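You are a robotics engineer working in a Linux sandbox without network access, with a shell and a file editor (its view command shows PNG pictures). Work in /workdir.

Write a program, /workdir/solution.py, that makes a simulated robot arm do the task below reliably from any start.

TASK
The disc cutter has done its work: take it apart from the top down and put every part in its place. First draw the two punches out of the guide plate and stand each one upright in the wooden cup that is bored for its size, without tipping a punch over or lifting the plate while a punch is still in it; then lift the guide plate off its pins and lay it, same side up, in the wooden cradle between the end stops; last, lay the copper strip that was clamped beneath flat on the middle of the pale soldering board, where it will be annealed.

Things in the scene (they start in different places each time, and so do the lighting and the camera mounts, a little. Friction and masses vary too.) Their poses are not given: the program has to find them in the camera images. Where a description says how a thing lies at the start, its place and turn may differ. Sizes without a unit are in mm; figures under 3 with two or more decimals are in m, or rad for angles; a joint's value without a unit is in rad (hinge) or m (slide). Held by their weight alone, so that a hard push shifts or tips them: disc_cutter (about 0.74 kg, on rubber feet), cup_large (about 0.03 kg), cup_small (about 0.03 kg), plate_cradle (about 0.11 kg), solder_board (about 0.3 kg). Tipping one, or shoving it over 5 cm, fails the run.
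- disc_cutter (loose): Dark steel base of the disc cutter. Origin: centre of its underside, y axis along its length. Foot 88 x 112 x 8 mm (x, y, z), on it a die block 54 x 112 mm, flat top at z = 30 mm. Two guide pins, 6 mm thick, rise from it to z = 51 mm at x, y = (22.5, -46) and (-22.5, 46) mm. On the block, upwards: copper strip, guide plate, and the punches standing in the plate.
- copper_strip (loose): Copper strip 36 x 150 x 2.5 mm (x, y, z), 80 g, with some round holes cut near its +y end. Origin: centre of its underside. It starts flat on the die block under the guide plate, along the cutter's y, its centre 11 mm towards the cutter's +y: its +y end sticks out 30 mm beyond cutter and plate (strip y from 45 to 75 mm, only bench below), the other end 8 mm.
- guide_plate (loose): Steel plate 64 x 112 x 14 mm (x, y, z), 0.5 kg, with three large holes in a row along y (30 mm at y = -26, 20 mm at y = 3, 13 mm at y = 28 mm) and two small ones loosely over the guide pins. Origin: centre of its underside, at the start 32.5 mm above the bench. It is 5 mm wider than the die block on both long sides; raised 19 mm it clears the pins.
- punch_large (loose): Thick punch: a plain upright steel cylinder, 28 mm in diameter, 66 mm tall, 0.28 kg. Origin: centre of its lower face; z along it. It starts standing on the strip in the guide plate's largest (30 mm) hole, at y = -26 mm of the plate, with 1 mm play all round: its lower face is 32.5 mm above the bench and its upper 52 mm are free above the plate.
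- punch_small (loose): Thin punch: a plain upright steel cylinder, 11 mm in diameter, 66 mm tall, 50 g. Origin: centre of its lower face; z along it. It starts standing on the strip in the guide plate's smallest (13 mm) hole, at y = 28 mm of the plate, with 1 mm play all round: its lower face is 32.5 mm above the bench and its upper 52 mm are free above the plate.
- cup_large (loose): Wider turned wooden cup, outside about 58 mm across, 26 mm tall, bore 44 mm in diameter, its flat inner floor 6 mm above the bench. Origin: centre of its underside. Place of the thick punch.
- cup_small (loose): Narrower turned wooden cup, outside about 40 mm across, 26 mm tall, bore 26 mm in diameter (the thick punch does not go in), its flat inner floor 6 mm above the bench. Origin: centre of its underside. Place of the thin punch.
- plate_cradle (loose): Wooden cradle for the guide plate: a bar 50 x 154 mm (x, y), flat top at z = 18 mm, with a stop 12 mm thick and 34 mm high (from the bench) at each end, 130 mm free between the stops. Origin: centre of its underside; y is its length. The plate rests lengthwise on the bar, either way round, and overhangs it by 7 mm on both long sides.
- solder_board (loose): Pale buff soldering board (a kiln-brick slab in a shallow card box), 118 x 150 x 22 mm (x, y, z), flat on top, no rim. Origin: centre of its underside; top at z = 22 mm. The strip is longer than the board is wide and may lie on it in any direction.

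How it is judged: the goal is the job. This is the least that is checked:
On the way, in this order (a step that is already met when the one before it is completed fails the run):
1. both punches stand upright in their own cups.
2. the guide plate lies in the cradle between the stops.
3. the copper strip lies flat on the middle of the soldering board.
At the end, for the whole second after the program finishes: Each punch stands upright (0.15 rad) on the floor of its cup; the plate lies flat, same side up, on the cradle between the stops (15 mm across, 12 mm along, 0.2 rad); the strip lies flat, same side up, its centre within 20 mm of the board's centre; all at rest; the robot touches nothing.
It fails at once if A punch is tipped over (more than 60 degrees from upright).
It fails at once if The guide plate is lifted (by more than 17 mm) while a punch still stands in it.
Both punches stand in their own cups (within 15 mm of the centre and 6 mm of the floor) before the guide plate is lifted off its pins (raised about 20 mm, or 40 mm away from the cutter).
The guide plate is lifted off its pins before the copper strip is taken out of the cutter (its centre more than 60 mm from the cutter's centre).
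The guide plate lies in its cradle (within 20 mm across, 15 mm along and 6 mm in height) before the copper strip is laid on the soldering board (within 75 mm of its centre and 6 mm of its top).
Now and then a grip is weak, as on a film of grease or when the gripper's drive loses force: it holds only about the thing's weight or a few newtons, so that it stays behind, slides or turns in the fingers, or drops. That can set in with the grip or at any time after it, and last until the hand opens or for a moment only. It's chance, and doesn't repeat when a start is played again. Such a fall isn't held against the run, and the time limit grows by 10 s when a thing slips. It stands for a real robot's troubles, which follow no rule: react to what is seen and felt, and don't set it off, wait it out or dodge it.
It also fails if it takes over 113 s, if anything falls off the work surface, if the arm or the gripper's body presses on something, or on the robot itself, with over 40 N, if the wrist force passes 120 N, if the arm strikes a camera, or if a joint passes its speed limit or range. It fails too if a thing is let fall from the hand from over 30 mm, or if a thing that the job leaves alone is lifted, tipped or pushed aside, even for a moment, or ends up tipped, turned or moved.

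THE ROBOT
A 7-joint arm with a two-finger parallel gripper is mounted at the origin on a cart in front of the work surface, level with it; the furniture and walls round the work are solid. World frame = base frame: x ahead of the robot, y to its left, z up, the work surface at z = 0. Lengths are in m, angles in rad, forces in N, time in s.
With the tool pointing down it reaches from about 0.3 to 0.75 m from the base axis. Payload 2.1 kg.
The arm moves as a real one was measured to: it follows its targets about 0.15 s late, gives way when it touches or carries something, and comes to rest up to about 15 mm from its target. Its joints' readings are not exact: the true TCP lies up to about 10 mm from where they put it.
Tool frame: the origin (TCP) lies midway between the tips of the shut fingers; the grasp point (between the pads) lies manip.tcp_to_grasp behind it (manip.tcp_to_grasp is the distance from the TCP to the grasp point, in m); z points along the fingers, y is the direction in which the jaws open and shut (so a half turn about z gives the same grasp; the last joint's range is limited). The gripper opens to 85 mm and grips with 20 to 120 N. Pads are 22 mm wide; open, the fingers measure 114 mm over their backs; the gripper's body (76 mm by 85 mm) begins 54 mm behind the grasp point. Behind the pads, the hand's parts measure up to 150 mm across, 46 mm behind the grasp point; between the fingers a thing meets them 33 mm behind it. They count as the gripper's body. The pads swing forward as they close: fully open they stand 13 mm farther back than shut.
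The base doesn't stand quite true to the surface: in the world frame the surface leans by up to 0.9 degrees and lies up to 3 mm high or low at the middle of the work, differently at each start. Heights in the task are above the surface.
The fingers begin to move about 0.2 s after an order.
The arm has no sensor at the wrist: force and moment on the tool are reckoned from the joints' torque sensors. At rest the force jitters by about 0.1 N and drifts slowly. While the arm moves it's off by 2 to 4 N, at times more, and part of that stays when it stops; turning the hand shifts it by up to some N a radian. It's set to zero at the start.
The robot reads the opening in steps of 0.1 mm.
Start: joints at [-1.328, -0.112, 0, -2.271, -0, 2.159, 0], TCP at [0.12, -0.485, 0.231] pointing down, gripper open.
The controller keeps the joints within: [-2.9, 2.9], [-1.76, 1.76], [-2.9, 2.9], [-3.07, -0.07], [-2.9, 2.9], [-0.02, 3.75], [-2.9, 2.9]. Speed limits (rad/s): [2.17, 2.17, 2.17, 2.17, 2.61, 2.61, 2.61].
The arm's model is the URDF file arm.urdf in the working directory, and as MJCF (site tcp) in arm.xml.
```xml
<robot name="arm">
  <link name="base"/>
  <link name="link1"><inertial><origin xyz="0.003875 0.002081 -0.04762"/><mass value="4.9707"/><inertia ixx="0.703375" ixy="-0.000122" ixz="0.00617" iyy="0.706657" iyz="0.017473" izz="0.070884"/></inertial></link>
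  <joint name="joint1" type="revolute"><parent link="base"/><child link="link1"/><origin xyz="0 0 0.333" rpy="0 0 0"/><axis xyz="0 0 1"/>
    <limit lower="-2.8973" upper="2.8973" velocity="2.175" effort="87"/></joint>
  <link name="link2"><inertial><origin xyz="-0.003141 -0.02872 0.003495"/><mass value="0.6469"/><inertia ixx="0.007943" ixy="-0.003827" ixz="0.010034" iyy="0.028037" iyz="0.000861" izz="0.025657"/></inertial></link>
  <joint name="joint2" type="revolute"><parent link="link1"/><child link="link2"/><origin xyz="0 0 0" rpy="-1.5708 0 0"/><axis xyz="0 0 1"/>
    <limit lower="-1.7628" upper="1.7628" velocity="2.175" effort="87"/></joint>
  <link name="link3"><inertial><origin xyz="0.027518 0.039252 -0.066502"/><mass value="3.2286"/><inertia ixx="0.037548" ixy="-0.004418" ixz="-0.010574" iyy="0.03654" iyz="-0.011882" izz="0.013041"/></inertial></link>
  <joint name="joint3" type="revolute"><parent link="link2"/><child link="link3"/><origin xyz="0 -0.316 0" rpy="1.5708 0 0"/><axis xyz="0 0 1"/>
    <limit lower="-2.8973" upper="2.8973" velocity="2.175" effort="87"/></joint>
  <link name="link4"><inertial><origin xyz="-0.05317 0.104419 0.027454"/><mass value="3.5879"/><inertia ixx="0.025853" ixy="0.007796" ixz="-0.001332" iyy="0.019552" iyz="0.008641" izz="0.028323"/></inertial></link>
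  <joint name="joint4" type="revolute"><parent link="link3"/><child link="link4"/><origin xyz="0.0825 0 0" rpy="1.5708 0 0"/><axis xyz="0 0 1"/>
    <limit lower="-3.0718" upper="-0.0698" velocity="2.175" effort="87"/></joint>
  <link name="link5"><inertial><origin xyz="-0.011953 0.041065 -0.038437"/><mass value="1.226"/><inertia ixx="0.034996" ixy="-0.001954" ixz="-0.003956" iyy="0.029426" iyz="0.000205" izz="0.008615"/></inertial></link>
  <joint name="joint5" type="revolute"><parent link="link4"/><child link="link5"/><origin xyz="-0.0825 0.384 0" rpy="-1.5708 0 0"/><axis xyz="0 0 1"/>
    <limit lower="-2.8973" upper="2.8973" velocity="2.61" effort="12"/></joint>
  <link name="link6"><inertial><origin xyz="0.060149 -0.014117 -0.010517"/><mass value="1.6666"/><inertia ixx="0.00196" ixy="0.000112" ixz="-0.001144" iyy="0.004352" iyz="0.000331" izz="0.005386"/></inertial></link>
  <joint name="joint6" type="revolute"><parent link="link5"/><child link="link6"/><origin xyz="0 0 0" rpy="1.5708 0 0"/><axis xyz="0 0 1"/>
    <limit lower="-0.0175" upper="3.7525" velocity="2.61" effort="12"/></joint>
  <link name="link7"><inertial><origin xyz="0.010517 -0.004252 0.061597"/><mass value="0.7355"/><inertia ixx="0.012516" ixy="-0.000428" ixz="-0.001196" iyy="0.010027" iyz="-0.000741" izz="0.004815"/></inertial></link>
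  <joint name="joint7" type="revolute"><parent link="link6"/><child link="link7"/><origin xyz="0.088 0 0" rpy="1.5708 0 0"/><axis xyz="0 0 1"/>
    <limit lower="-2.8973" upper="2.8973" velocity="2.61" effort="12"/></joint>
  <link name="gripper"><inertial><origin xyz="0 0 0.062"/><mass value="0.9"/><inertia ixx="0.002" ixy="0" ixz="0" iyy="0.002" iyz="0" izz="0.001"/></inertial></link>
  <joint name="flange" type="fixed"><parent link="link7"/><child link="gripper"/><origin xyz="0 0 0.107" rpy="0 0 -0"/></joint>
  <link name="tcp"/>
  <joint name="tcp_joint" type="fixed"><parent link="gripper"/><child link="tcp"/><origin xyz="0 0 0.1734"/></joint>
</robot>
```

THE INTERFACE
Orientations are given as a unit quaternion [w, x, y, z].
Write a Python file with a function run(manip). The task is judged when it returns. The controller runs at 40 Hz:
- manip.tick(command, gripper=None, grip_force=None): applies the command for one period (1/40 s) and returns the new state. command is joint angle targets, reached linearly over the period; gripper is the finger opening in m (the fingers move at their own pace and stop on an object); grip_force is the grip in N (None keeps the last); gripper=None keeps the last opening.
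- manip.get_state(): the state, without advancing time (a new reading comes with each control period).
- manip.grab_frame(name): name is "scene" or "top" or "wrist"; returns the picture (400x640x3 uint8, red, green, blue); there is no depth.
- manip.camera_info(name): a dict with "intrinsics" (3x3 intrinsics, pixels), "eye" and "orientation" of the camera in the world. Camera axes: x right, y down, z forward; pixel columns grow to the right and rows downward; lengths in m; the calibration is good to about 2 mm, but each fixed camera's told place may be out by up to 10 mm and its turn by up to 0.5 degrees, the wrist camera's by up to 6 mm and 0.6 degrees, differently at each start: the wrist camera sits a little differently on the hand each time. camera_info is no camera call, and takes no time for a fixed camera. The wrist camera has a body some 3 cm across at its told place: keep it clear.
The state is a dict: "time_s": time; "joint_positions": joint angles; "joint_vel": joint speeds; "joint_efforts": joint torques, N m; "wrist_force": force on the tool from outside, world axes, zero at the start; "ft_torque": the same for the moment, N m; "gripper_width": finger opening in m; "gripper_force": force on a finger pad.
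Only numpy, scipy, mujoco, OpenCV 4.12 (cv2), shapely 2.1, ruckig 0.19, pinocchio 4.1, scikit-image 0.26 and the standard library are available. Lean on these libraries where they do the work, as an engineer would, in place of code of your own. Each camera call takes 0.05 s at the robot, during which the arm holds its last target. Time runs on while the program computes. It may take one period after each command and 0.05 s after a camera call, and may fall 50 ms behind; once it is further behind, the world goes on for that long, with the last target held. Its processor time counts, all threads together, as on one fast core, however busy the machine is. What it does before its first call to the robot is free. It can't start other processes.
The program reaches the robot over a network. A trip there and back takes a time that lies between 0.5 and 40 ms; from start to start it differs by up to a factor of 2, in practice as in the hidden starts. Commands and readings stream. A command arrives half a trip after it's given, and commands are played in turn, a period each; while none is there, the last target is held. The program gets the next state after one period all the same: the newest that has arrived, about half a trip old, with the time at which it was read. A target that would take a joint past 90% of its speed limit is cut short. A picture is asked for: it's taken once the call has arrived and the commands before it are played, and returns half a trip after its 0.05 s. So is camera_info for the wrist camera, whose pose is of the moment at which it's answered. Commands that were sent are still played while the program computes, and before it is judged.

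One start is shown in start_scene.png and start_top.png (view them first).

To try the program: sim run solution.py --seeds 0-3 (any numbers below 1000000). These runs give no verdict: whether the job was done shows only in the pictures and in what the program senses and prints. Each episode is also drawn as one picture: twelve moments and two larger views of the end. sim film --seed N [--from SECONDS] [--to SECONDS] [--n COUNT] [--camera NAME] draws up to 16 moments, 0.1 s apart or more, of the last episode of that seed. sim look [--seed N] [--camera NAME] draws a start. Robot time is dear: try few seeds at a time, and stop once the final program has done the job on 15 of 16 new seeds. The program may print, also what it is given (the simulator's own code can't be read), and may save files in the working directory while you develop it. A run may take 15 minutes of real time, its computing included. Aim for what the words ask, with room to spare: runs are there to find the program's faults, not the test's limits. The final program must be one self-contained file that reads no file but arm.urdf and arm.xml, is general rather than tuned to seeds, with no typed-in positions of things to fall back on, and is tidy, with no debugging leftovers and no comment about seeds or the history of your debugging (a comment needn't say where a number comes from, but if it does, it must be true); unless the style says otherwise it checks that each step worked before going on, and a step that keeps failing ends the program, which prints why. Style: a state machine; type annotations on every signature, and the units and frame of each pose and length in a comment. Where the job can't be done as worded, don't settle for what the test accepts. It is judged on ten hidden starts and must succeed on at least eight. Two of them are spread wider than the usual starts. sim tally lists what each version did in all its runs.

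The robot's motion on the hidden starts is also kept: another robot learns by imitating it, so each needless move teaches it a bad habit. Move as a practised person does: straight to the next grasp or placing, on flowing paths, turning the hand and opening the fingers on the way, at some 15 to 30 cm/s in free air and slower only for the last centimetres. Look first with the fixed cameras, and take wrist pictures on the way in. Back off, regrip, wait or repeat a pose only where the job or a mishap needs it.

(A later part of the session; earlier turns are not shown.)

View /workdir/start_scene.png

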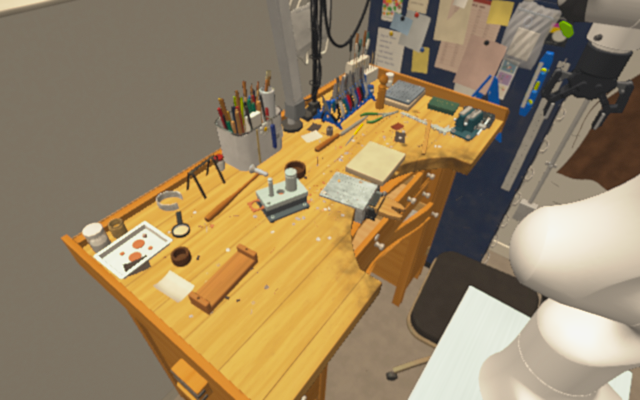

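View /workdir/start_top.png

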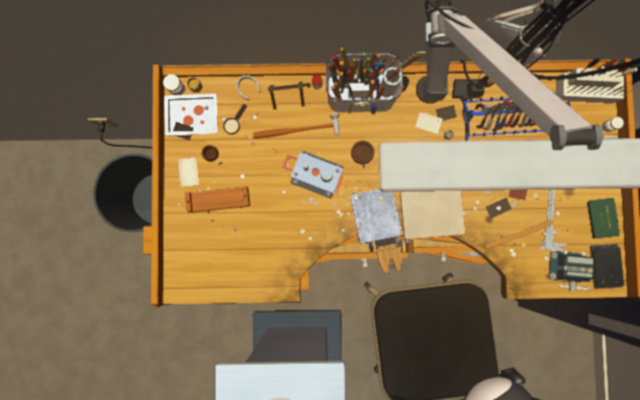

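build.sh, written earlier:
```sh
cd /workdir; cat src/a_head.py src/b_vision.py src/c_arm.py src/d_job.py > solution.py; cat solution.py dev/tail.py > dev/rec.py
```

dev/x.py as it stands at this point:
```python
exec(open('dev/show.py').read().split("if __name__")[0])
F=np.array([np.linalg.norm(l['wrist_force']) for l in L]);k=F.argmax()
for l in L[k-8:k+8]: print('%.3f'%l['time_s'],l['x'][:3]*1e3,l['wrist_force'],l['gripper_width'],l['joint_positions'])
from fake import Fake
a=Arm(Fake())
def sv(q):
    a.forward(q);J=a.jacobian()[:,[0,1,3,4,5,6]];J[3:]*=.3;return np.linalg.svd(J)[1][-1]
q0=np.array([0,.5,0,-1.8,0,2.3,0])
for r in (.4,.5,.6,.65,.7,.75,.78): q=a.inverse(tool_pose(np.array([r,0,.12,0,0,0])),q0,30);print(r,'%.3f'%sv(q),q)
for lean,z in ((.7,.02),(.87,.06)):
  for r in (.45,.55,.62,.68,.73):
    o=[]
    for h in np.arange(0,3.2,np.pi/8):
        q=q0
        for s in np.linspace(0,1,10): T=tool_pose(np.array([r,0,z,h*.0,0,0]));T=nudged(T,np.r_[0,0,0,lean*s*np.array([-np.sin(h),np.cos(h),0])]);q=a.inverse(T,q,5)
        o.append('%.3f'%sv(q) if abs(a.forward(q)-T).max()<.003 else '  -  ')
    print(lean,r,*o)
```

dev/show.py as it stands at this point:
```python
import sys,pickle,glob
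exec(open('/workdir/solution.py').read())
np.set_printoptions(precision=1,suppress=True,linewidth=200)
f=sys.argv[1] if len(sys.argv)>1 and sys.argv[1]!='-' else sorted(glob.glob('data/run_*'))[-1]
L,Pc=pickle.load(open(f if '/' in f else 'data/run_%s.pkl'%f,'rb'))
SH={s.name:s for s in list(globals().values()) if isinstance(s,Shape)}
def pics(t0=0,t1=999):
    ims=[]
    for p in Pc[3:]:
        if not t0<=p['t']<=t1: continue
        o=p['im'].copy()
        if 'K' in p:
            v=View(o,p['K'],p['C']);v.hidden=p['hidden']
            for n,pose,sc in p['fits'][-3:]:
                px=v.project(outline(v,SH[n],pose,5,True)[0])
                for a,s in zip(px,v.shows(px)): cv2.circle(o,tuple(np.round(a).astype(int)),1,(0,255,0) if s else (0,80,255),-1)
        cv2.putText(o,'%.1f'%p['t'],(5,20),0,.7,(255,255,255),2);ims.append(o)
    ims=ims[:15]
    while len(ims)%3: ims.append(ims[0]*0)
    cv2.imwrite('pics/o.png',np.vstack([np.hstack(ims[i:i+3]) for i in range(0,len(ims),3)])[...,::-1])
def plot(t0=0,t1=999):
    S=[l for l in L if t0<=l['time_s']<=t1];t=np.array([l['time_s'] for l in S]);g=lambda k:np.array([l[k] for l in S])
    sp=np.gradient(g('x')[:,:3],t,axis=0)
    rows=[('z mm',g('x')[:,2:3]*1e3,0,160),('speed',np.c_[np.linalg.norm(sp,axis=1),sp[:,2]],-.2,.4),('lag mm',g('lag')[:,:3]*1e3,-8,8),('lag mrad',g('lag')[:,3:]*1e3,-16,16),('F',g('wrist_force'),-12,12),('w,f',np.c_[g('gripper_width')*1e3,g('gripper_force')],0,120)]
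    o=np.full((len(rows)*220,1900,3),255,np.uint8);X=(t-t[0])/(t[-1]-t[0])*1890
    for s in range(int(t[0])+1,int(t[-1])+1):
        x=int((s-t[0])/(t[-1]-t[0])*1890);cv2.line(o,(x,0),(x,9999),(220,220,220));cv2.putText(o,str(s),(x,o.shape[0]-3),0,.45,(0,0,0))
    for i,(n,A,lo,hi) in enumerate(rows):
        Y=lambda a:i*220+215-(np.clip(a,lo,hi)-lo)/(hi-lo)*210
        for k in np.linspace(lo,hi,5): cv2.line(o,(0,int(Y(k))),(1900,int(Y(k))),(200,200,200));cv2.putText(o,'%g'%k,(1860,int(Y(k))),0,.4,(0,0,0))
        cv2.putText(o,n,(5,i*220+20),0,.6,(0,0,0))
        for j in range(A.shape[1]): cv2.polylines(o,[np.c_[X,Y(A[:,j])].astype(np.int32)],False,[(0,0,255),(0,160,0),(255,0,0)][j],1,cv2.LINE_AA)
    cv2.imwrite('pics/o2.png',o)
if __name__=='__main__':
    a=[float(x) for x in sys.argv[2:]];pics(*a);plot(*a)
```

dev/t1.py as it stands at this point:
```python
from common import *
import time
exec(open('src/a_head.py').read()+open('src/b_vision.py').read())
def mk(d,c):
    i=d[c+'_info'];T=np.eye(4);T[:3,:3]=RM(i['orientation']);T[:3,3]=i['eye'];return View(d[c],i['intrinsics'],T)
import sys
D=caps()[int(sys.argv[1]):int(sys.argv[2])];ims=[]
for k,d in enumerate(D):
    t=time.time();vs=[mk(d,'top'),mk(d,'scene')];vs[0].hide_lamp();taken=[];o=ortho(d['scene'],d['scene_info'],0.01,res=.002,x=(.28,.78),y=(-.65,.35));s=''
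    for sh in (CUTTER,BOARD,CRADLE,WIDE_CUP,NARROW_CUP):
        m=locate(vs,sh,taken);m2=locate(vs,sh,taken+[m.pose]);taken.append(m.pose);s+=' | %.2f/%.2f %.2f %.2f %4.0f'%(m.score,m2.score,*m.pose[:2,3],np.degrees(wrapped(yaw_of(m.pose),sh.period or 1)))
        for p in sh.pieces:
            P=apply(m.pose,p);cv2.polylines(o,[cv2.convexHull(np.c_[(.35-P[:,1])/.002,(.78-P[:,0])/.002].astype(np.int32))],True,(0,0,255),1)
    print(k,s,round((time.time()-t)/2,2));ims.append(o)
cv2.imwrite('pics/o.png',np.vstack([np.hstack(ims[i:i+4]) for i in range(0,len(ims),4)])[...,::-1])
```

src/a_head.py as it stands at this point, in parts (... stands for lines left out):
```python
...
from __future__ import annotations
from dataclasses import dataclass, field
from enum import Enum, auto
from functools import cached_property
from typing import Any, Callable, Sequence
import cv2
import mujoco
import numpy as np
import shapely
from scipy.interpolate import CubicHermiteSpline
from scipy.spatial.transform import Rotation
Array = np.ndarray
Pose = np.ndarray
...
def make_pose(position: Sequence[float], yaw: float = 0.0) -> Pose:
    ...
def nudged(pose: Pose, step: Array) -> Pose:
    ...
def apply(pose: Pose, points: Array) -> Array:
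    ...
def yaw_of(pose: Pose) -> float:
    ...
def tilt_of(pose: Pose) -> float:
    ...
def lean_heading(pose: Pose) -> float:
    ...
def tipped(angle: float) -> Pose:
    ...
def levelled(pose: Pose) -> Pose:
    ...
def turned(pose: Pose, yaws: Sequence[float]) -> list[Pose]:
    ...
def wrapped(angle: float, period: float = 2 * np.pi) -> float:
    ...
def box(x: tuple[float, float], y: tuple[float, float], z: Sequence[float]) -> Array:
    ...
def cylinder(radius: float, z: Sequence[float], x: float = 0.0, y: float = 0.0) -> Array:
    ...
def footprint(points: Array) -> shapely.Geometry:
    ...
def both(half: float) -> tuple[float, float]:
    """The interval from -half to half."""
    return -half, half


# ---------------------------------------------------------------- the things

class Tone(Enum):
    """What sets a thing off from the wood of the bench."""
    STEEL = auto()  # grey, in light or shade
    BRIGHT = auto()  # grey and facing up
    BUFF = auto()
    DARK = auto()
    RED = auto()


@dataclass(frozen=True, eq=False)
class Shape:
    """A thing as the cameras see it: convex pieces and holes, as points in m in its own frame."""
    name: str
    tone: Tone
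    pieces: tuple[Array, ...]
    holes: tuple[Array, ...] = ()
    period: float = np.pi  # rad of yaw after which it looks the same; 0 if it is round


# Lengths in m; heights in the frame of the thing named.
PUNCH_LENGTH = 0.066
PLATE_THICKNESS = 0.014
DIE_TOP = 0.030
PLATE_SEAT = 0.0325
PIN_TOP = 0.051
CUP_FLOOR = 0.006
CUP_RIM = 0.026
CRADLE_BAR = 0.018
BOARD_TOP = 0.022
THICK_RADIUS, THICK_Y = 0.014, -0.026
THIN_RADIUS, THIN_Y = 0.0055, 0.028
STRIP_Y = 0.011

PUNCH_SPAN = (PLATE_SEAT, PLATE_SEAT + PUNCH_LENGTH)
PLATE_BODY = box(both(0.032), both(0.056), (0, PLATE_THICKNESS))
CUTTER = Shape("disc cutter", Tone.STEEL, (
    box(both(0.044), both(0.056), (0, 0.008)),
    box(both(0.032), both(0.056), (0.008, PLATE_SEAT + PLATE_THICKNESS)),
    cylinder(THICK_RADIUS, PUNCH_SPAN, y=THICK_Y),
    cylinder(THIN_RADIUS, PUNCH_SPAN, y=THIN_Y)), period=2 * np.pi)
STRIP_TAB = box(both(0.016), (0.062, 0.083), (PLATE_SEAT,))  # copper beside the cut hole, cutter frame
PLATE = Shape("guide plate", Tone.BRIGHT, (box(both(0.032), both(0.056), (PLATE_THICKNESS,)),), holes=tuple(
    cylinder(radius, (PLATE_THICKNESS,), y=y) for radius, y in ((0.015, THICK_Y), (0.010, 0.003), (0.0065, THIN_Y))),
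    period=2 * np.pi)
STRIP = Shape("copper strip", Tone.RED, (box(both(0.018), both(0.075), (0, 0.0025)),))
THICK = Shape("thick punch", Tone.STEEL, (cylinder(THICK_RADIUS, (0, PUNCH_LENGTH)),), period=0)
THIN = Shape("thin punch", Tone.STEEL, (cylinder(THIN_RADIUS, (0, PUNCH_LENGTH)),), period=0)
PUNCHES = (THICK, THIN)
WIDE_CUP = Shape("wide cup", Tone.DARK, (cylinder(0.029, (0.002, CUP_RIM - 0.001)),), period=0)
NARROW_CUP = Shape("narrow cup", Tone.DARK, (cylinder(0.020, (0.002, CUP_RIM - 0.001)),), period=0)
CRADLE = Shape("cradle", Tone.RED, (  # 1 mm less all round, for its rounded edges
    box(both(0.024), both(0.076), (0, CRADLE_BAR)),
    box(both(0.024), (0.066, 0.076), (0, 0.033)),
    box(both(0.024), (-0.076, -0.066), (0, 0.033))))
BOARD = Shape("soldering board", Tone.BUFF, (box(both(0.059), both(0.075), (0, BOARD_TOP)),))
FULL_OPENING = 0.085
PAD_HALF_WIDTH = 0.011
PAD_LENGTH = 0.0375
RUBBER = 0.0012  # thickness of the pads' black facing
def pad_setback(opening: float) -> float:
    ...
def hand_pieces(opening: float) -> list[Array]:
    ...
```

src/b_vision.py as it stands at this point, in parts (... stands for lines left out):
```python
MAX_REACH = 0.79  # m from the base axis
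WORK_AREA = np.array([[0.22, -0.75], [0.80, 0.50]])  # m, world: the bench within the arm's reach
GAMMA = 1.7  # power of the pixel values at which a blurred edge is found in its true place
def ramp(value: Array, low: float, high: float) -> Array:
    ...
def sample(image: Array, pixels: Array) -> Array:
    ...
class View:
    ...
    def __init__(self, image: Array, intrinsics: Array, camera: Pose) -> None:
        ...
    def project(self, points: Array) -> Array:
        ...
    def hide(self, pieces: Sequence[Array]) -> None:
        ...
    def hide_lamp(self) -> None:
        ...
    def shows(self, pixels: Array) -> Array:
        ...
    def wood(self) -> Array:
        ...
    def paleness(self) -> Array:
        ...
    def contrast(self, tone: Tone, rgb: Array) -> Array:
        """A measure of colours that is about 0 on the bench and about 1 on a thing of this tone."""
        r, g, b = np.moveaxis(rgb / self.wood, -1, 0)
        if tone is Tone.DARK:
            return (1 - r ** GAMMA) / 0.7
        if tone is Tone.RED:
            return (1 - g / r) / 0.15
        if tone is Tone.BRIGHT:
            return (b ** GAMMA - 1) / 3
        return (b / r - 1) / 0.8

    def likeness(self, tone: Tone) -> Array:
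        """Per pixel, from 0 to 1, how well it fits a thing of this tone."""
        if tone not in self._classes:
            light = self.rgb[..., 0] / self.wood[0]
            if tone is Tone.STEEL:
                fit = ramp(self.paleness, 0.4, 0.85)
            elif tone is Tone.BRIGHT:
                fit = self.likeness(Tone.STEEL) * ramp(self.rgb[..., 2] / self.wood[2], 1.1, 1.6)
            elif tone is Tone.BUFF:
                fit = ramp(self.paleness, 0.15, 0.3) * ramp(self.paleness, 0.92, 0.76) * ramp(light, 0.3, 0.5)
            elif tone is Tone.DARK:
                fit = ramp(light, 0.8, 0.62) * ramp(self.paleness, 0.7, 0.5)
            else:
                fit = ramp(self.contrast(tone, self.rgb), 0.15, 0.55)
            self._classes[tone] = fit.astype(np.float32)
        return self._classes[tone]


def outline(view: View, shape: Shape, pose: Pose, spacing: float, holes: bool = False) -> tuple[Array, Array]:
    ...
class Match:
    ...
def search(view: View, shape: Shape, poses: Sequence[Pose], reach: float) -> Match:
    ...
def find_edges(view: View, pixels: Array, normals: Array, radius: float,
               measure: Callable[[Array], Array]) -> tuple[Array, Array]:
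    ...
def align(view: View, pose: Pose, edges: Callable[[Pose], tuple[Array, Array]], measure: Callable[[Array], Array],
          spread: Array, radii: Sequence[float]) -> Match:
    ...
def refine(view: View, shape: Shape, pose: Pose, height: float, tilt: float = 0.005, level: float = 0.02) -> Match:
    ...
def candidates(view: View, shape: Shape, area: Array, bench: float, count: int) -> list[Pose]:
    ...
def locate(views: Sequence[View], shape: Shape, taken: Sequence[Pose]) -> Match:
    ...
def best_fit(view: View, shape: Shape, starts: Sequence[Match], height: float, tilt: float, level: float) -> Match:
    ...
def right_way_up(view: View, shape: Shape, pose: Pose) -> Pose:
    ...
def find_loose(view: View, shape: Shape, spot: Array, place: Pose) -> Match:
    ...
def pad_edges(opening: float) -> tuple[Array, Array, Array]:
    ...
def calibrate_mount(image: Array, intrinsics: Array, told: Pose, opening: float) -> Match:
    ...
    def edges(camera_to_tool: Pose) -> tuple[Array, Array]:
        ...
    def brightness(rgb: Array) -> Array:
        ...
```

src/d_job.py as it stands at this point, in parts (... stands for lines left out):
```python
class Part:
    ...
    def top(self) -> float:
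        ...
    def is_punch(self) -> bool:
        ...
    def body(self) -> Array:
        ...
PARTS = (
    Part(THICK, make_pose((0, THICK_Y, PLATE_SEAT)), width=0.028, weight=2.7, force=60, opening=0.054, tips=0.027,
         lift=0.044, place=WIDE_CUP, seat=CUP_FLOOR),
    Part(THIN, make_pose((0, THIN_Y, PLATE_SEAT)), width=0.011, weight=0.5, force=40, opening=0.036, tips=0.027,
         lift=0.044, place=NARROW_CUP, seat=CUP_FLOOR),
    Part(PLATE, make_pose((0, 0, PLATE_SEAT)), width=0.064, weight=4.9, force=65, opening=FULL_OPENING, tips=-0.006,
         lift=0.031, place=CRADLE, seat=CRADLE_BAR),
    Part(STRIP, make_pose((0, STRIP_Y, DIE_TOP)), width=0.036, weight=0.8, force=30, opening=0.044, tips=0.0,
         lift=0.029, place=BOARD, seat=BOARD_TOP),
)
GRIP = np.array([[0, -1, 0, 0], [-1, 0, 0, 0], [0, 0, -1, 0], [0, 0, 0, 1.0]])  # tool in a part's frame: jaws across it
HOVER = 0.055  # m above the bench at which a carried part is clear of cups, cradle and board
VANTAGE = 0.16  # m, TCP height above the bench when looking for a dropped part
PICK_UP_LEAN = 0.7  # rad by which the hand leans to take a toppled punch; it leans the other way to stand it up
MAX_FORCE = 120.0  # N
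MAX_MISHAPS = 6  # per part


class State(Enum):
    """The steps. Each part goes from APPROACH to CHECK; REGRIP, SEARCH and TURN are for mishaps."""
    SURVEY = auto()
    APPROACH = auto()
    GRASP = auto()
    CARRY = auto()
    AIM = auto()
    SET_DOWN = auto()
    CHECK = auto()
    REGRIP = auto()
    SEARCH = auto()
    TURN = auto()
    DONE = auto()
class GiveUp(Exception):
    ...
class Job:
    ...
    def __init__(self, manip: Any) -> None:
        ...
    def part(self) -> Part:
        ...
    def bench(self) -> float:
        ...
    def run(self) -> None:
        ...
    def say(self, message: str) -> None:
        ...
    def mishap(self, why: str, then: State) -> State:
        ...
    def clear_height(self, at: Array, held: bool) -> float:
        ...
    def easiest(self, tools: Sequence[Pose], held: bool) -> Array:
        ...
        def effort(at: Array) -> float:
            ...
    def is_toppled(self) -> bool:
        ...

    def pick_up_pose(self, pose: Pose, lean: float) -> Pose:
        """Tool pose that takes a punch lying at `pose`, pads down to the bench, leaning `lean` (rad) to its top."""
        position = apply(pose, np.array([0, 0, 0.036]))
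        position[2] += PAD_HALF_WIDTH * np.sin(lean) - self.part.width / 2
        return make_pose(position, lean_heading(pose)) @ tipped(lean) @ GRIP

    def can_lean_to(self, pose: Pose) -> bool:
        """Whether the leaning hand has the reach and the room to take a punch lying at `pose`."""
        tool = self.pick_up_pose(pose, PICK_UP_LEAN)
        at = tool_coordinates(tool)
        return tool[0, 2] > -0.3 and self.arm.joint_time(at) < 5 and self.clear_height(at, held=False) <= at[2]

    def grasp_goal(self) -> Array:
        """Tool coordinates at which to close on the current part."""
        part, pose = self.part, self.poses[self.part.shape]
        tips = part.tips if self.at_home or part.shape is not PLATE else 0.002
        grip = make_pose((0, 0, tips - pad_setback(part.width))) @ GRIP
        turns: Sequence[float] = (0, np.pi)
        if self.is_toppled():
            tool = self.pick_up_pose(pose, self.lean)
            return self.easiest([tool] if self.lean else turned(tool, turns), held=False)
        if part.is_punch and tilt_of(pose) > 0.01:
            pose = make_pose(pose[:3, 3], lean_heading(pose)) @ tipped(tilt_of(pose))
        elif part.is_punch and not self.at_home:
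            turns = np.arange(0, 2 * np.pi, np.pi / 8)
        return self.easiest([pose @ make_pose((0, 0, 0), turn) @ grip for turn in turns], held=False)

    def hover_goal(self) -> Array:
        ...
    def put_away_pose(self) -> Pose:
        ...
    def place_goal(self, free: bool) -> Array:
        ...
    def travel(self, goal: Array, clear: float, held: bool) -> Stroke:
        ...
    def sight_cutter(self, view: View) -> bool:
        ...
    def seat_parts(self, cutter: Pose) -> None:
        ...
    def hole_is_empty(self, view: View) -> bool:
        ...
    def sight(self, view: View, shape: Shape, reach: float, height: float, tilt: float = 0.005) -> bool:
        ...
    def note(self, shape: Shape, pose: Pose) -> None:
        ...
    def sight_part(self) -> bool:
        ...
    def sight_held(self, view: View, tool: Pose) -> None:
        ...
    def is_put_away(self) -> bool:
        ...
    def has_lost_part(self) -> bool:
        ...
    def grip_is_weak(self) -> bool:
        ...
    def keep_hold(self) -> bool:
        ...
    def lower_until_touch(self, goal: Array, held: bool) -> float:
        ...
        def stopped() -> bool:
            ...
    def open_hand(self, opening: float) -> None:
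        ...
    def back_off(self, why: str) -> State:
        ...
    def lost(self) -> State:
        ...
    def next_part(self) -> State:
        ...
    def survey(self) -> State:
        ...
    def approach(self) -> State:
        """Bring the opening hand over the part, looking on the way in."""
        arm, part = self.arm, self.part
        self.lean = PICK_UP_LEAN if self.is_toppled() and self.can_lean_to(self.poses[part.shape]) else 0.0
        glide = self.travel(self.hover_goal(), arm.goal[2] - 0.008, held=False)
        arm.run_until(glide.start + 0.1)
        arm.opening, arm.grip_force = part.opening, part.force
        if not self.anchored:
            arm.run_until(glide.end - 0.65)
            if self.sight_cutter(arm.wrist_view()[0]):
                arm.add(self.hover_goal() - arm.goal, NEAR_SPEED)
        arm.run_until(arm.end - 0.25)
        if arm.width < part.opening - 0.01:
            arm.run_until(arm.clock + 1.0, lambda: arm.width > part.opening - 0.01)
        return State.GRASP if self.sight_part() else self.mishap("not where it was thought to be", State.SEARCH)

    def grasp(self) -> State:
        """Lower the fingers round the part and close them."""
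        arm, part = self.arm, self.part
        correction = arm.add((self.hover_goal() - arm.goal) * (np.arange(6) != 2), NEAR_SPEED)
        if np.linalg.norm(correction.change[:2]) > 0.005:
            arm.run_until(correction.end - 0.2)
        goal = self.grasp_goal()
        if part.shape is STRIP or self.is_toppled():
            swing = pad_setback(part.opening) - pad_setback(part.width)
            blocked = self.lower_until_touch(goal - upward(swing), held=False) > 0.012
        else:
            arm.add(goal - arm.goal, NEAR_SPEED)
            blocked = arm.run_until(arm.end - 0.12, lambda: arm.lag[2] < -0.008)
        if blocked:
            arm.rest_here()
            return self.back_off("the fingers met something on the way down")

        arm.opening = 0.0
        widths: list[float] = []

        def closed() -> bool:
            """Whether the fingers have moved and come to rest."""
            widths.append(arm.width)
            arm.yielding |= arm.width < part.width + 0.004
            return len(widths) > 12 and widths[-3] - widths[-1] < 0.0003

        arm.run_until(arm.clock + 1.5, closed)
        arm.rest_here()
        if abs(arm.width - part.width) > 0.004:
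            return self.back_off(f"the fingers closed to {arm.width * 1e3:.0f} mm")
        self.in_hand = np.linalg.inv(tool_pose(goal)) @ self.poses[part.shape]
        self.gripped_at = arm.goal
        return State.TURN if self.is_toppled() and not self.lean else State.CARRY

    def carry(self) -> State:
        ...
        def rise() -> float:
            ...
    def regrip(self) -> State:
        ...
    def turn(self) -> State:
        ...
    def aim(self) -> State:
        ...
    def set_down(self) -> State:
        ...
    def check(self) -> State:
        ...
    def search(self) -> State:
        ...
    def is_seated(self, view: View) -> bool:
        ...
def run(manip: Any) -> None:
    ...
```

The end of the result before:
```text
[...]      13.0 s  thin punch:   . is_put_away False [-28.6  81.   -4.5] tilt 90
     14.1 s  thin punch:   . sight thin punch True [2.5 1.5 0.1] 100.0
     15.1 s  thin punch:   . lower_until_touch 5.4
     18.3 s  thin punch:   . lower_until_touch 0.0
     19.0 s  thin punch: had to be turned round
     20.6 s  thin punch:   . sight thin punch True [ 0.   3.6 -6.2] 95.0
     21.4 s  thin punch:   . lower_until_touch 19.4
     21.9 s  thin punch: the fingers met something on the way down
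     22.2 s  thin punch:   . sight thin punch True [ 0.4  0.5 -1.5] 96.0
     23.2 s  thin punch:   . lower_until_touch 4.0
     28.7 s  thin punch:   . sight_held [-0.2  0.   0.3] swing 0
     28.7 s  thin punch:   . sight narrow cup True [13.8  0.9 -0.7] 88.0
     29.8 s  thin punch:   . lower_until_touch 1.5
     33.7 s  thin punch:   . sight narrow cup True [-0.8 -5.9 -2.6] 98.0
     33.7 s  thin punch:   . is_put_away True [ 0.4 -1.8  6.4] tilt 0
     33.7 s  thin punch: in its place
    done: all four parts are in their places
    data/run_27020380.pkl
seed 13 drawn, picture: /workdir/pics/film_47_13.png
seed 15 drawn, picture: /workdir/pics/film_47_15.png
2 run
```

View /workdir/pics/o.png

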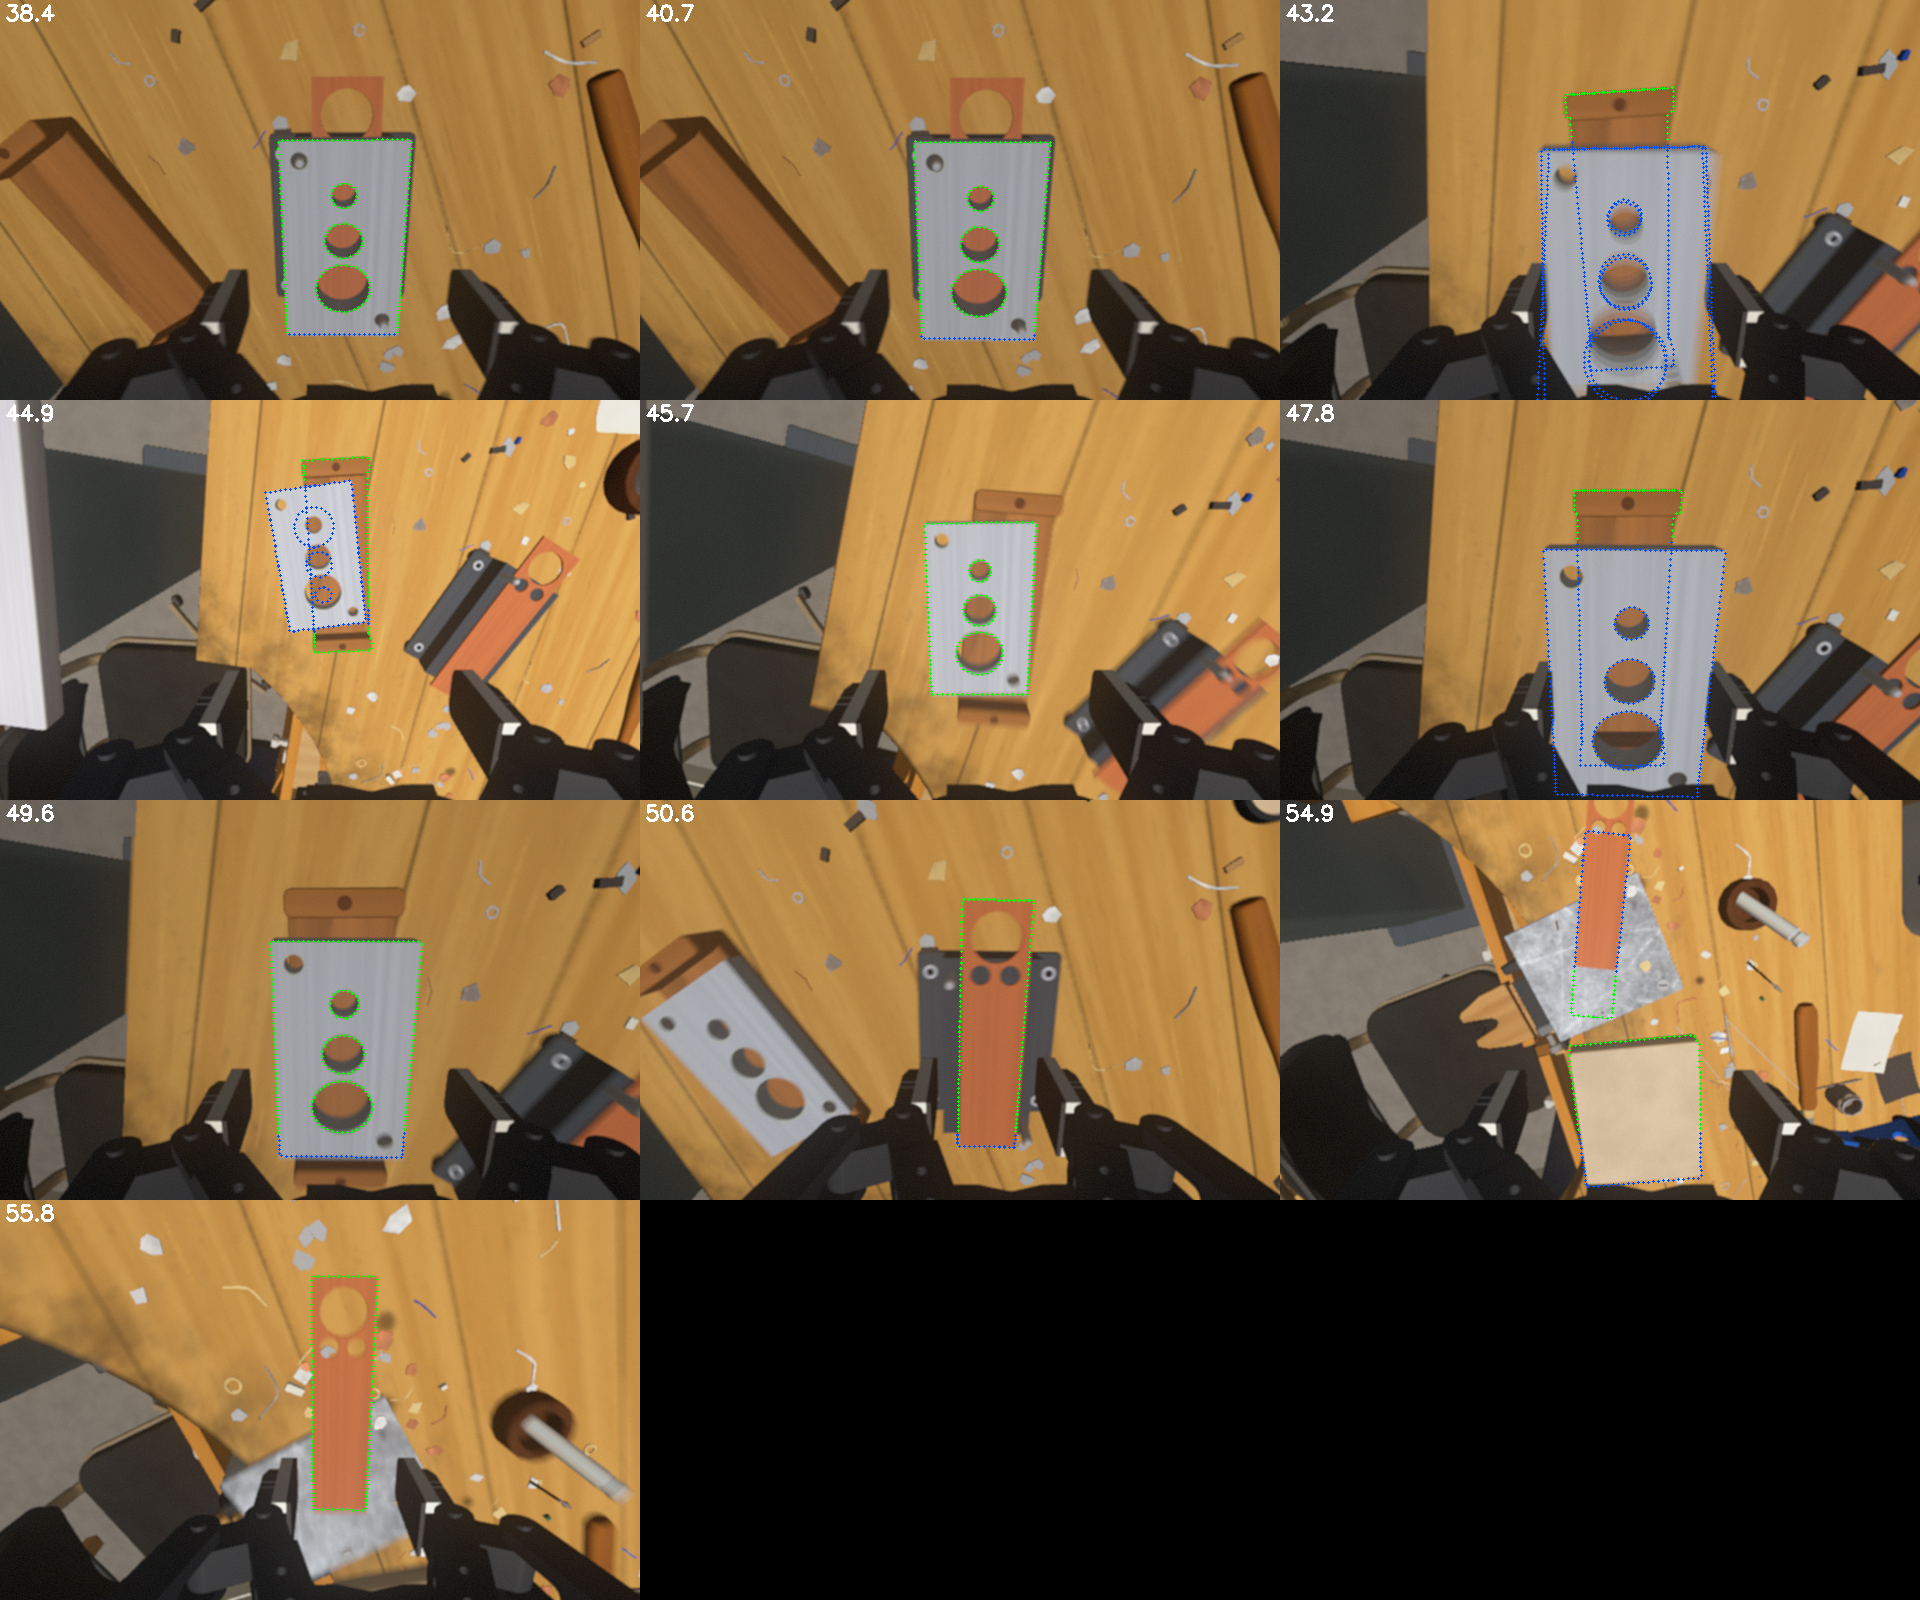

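```bash
cd /workdir; cat > dev/x.py <<'E'
exec(open('dev/show.py').read().split("if __name__")[0])
ims=[]
for f,t in(('27018835',32.9),('27020380',33.7),('26867928',50.6)):
    L,Pc=pickle.load(open('data/run_%s.pkl'%f,'rb'));p=min(Pc,key=lambda p:abs(p['t']-t));v=View(p['im'],p['K'],p['C']);v.hidden=p['hidden']
    ims.append(cv2.resize(p['im'][80:360,240:440,::-1],None,fx=3,fy=3,interpolation=cv2.INTER_CUBIC))
    if t>50:
        for h in (.0005,.002,.01): m=refine(v,STRIP,p['poses']['copper strip'],h);print(m.score,(m.pose-p['poses']['copper strip'])[:3,3]*1e3)
cv2.imwrite('pics/o3.png',np.hstack(ims))
for f,t in(('27018835',11.0),('26726430',5.3),('26867928',39.8)):
    L,Pc=pickle.load(open('data/run_%s.pkl'%f,'rb'));print([(round(float(l['x'][2])*1e3),round(l['gripper_force'])) for l in L[::2] if t-.4<l['time_s']<t+1.2])
E
python dev/x.py; cp dev/rec.py dev/rech.py; cat >> dev/rech.py <<'E'
_sd=Job.set_down;_seen=set()
def _bad(s):
    if s.part.is_punch and s.part not in _seen:
        _seen.add(s.part);s.in_hand=s.in_hand@make_pose((0,0,.012))@tipped(.27 if s.part.shape is THIN else .45)@make_pose((0,0,-.014))
    return _sd(s)
Job.set_down=_bad
E
sim run dev/rech.py --seeds 16 | grep -v -E "plate|strip"; python dev/show.py - 6
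```

View /workdir/pics/o3.png

View /workdir/pics/o.png

```text
0.6384180784225464 [ 2.3 -1.7  0.1]
0.9209039807319641 [ 2.2 -1.6  7.6]
0.9213351011276245 [ 2.1 -1.5  8.4]
[(64, 0), (64, 0), (64, 41), (64, 41), (64, 41), (64, 40), (65, 40), (66, 12), (69, 8), (74, 8), (78, 8), (79, 8), (76, 8), (73, 8), (69, 8), (66, 8), (65, 8), (64, 8), (64, 8), (64, 8), (64, 8), (64, 0), (64, 0), (64, 0), (64, 0), (64, 0), (64, 0), (64, 0), (64, 0), (64, 0), (64, 0), (64, 0)]
[(66, 0), (66, 0), (66, 59), (66, 59), (66, 59), (66, 59), (66, 59), (67, 32), (68, 20), (72, 18), (77, 15), (81, 13), (81, 14), (78, 15), (75, 16), (72, 18), (70, 19), (69, 20), (69, 20), (69, 20), (69, 20), (69, 0), (68, 0), (68, 0), (68, 0), (67, 0), (67, 0), (66, 0), (66, 0), (66, 0), (66, 0), (66, 0)]
[(22, 23), (23, 74), (23, 75), (23, 75), (23, 75), (23, 37), (24, 28), (28, 24), (33, 20), (39, 14), (43, 2), (44, 12), (46, 11), (48, 8), (49, 5), (49, 2), (50, 0), (50, 0), (53, 0), (57, 0), (61, 0), (65, 0), (68, 0), (71, 0), (76, 0), (78, 0), (79, 0), (78, 0), (77, 0), (73, 0)]
seed 16: ran (13.6 s, 0.57 s of it while the program computed)
  peaks (forces smoothed over 0.04 s; joint_speed as a share of its limit): {'wrist_N': 9.24, 'joint_speed': 0.56}
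  printed:
      6.2 s  thick punch:   . sight_held [-0.2  0.   2.5] swing 0
      6.2 s  thick punch:   . sight wide cup True [  5.8 -20.3   5.2] 100.0
      7.5 s  thick punch:   . lower_until_touch 0.3
      9.7 s  thick punch:   . sight wide cup True [-1.4 -0.3 -4.1] 100.0
      9.7 s  thick punch:   . is_put_away False [  1.  -18.1  15.9] tilt 67
     10.4 s  thick punch:   . sight thick punch True [0.2 0.3 2.4] 100.0
     11.5 s  thick punch:   . lower_until_touch 2.5
    giving up: thick punch: lies where there is no room to stand it up
    data/run_27068746.pkl
seed 16 drawn, picture: /workdir/pics/film_48_16.png
1 run
```

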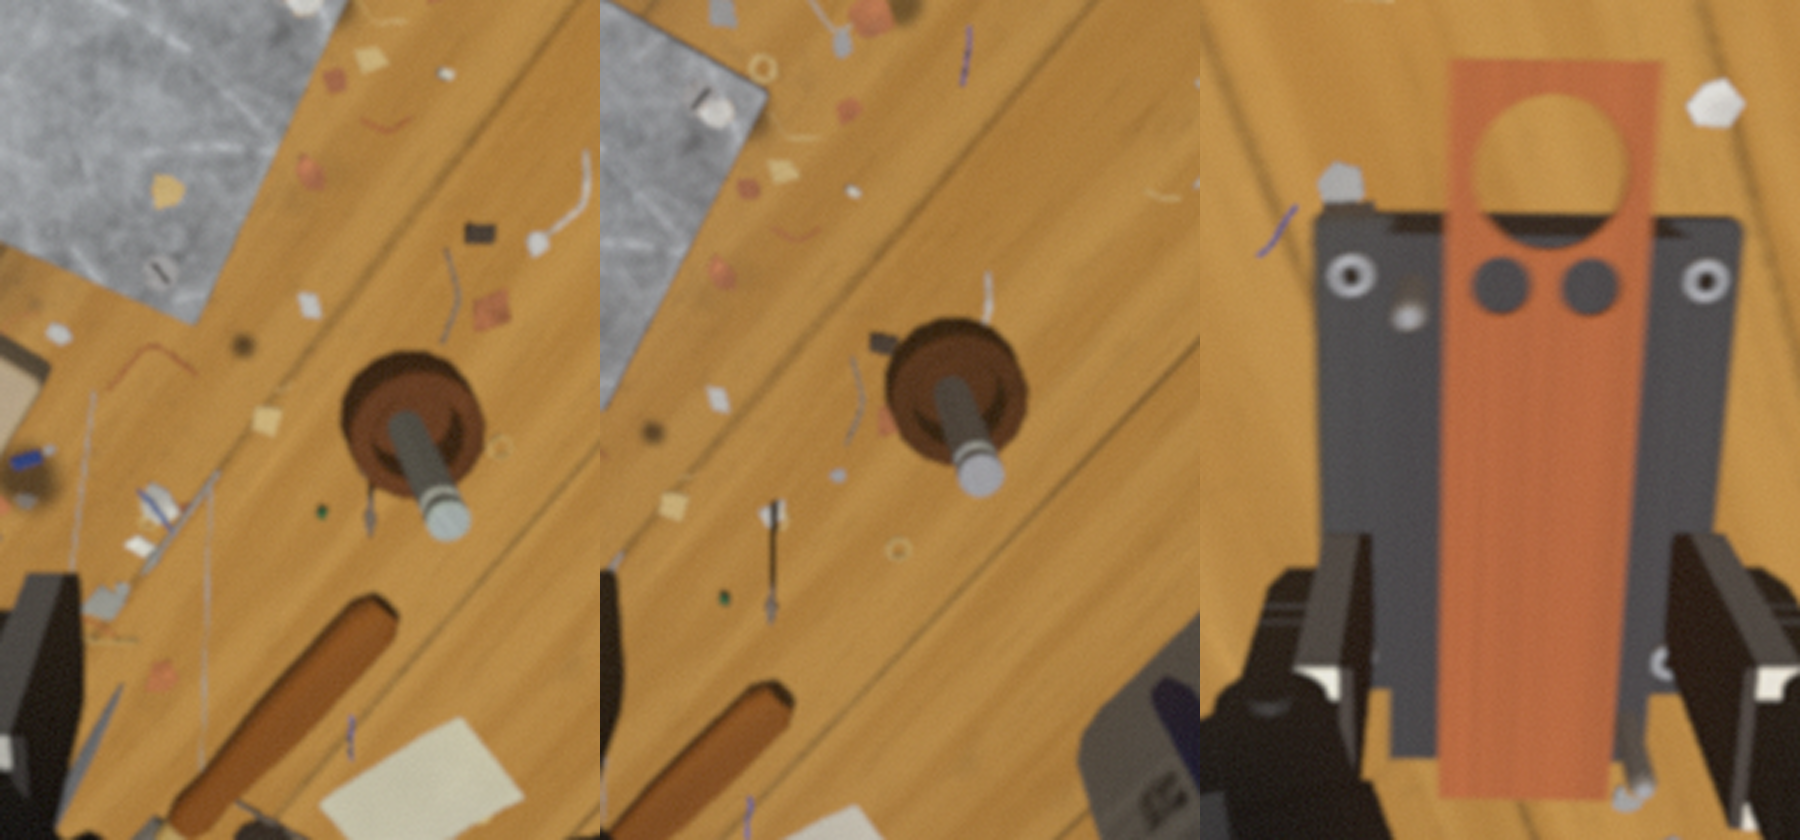

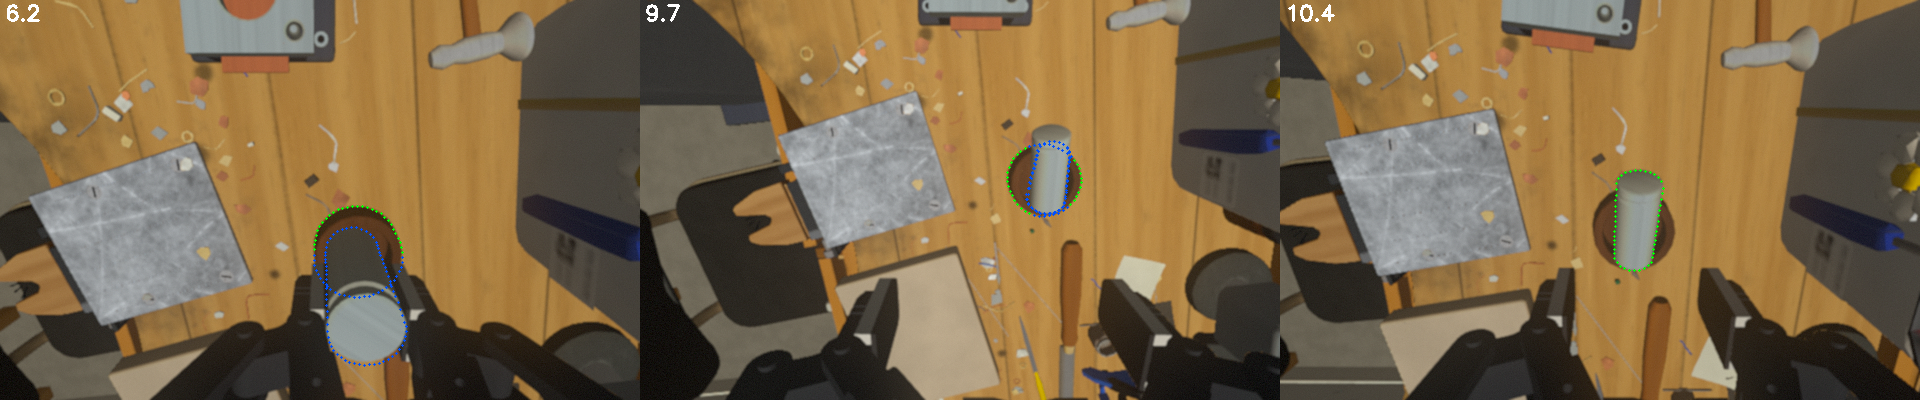

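```bash
cd /workdir; python - <<'E'
s=open('src/a_head.py').read()
s=s.replace("    BUFF = auto()\n    DARK = auto()\n    RED = auto()\n","    BUFF = auto()\n    DARK = auto()\n    RED = auto()  # reddish, in light or shade\n    COPPER = auto()  # reddish and facing up\n").replace('"copper strip", Tone.RED','"copper strip", Tone.COPPER')
open('src/a_head.py','w').write(s)
s=open('src/b_vision.py').read()
s=s.replace('''        if tone is Tone.BRIGHT:
            return (b''','''        if tone is Tone.COPPER:
            return (r ** GAMMA - g ** GAMMA) / 0.3
        if tone is Tone.BRIGHT:
            return (b''').replace("ramp(self.contrast(tone, self.rgb), 0.15, 0.55)","ramp(self.contrast(Tone.RED, self.rgb), 0.15, 0.55)")
open('src/b_vision.py','w').write(s)
s=open('src/d_job.py').read()
s=s.replace("PICK_UP_LEAN = 0.7  # rad by which the hand leans to take a toppled punch; it leans the other way to stand it up\n","PICK_UP_LEAN = 0.7  # rad by which the hand leans to take a toppled punch\nSTAND_UP_LEAN = 0.95  # rad by which it may lean the other way to stand the punch up\n")
s=s.replace('''can_lean_to(self, pose: Pose) -> bool:
        """Whether the leaning hand has the reach and the room to take a punch lying at `pose`."""
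        tool = self.pick_up_pose(pose, PICK_UP_LEAN)''','''can_lean_to(self, pose: Pose, lean: float = PICK_UP_LEAN) -> bool:
        """Whether the hand, leaning by `lean` (rad), has the reach and the room to take a punch lying at `pose`."""
        tool = self.pick_up_pose(pose, lean)''')
s=s.replace('''        self.lean = PICK_UP_LEAN if self.is_toppled() and self.can_lean_to(self.poses[part.shape]) else 0.0
''','''        if self.is_toppled():
            pose = self.poses[part.shape]
            leans = (PICK_UP_LEAN, max(0.0, tilt_of(pose) - STAND_UP_LEAN + 0.01))
            self.lean = next((lean for lean in leans if self.can_lean_to(pose, lean)), 0.0)
''')
s=s.replace("        return State.TURN if self.is_toppled() and not self.lean else State.CARRY","        can_stand_up = not self.is_toppled() or tilt_of(self.poses[part.shape]) - self.lean < STAND_UP_LEAN\n        return State.CARRY if can_stand_up else State.TURN")
open('src/d_job.py','w').write(s)
E
sh dev/build.sh; cat > dev/x.py <<'E'
exec(open('dev/show.py').read().split("if __name__")[0])
for f in sorted(glob.glob('data/run_*')):
  L,Pc=pickle.load(open(f,'rb'));o=''
  for p in Pc[3:]:
    for n,pose,sc in p['fits'][-1:]:
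      if n=='copper strip':
        v=View(p['im'],p['K'],p['C']);v.hidden=p['hidden'];m=refine(v,STRIP,pose,.0005);m2=refine(v,STRIP,pose,.01);o+=' | %.2f %.2f %s %.1f'%(sc,m.score,(m.pose-pose)[:2,3]*1e3,(m2.pose-pose)[2,3]*1e3)
  if o:print(o)
E
python dev/x.py; cp dev/rec.py dev/rech.py; cat >> dev/rech.py <<'E'
_sd=Job.set_down;_seen=set()
def _bad(s):
    if s.part.is_punch and s.part not in _seen:
        _seen.add(s.part);s.in_hand=s.in_hand@make_pose((0,0,.012))@tipped(.22 if s.part.shape is THIN else .45)@make_pose((0,0,-.014))
    return _sd(s)
Job.set_down=_bad
E
sim run dev/rech.py --seeds 16 | grep -v -E "plate|strip"; python dev/show.py - 6
```

View /workdir/pics/o.png

```text
 | 0.99 1.00 [-0. -0.] -0.8 | 1.00 1.00 [ 0.  -0.2] 0.2
 | 1.00 1.00 [ 0. -0.] -0.8 | 1.00 1.00 [-0. -0.] 0.3
 | 1.00 1.00 [ 0.1 -0. ] -2.9 | 1.00 1.00 [-0. -0.] 0.4
 | 0.99 1.00 [-0.  -0.1] -0.7 | 1.00 1.00 [-0.1  0. ] 0.7
 | 0.95 1.00 [0.1 0.1] 0.4 | 1.00 1.00 [-0.1  0. ] 1.1
 | 0.65 0.98 [-0.3  0. ] 0.1 | 1.00 1.00 [-0. -0.] 0.3
 | 0.67 1.00 [-0.4  0.1] 0.9 | 1.00 1.00 [-0. -0.] 0.6
 | 0.94 1.00 [-0.  0.] 0.0
 | 0.89 1.00 [-0.2 -0. ] -0.5 | 1.00 1.00 [-0.  0.] 0.4
 | 0.91 1.00 [ 0.1 -0. ] 0.2 | 1.00 1.00 [-0. -0.] 0.3
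 | 0.64 0.99 [ 0.6 -0.2] 1.5 | 1.00 0.99 [0.  0.1] 0.2 | 1.00 1.00 [0.  0.1] 0.6
 | 0.99 1.00 [-0. -0.] 0.2 | 1.00 1.00 [-0. -0.] 0.3
 | 0.63 1.00 [ 0.7 -0.2] 2.3 | 1.00 1.00 [-0.  0.] 0.6
seed 16: ran (16.62 s, 0.72 s of it while the program computed)
  peaks (forces smoothed over 0.04 s; joint_speed as a share of its limit): {'wrist_N': 12.48, 'joint_speed': 0.56}
  printed:
      6.3 s  thick punch:   . sight_held [-0.2  0.   2.4] swing 0
      6.3 s  thick punch:   . sight wide cup True [  5.8 -20.4   4.8] 100.0
      7.6 s  thick punch:   . lower_until_touch 0.8
      9.8 s  thick punch:   . sight wide cup True [-1.4  0.3 -3.9] 100.0
      9.8 s  thick punch:   . is_put_away False [  0.8 -17.7  16.2] tilt 66
     13.3 s  thick punch:   . sight thick punch True [1.7 3.3 2. ] 96.0
     14.5 s  thick punch:   . lower_until_touch -0.7
    giving up: thick punch: lies where there is no room to stand it up
    data/run_27131819.pkl
seed 16 drawn, picture: /workdir/pics/film_49_16.png
1 run
```

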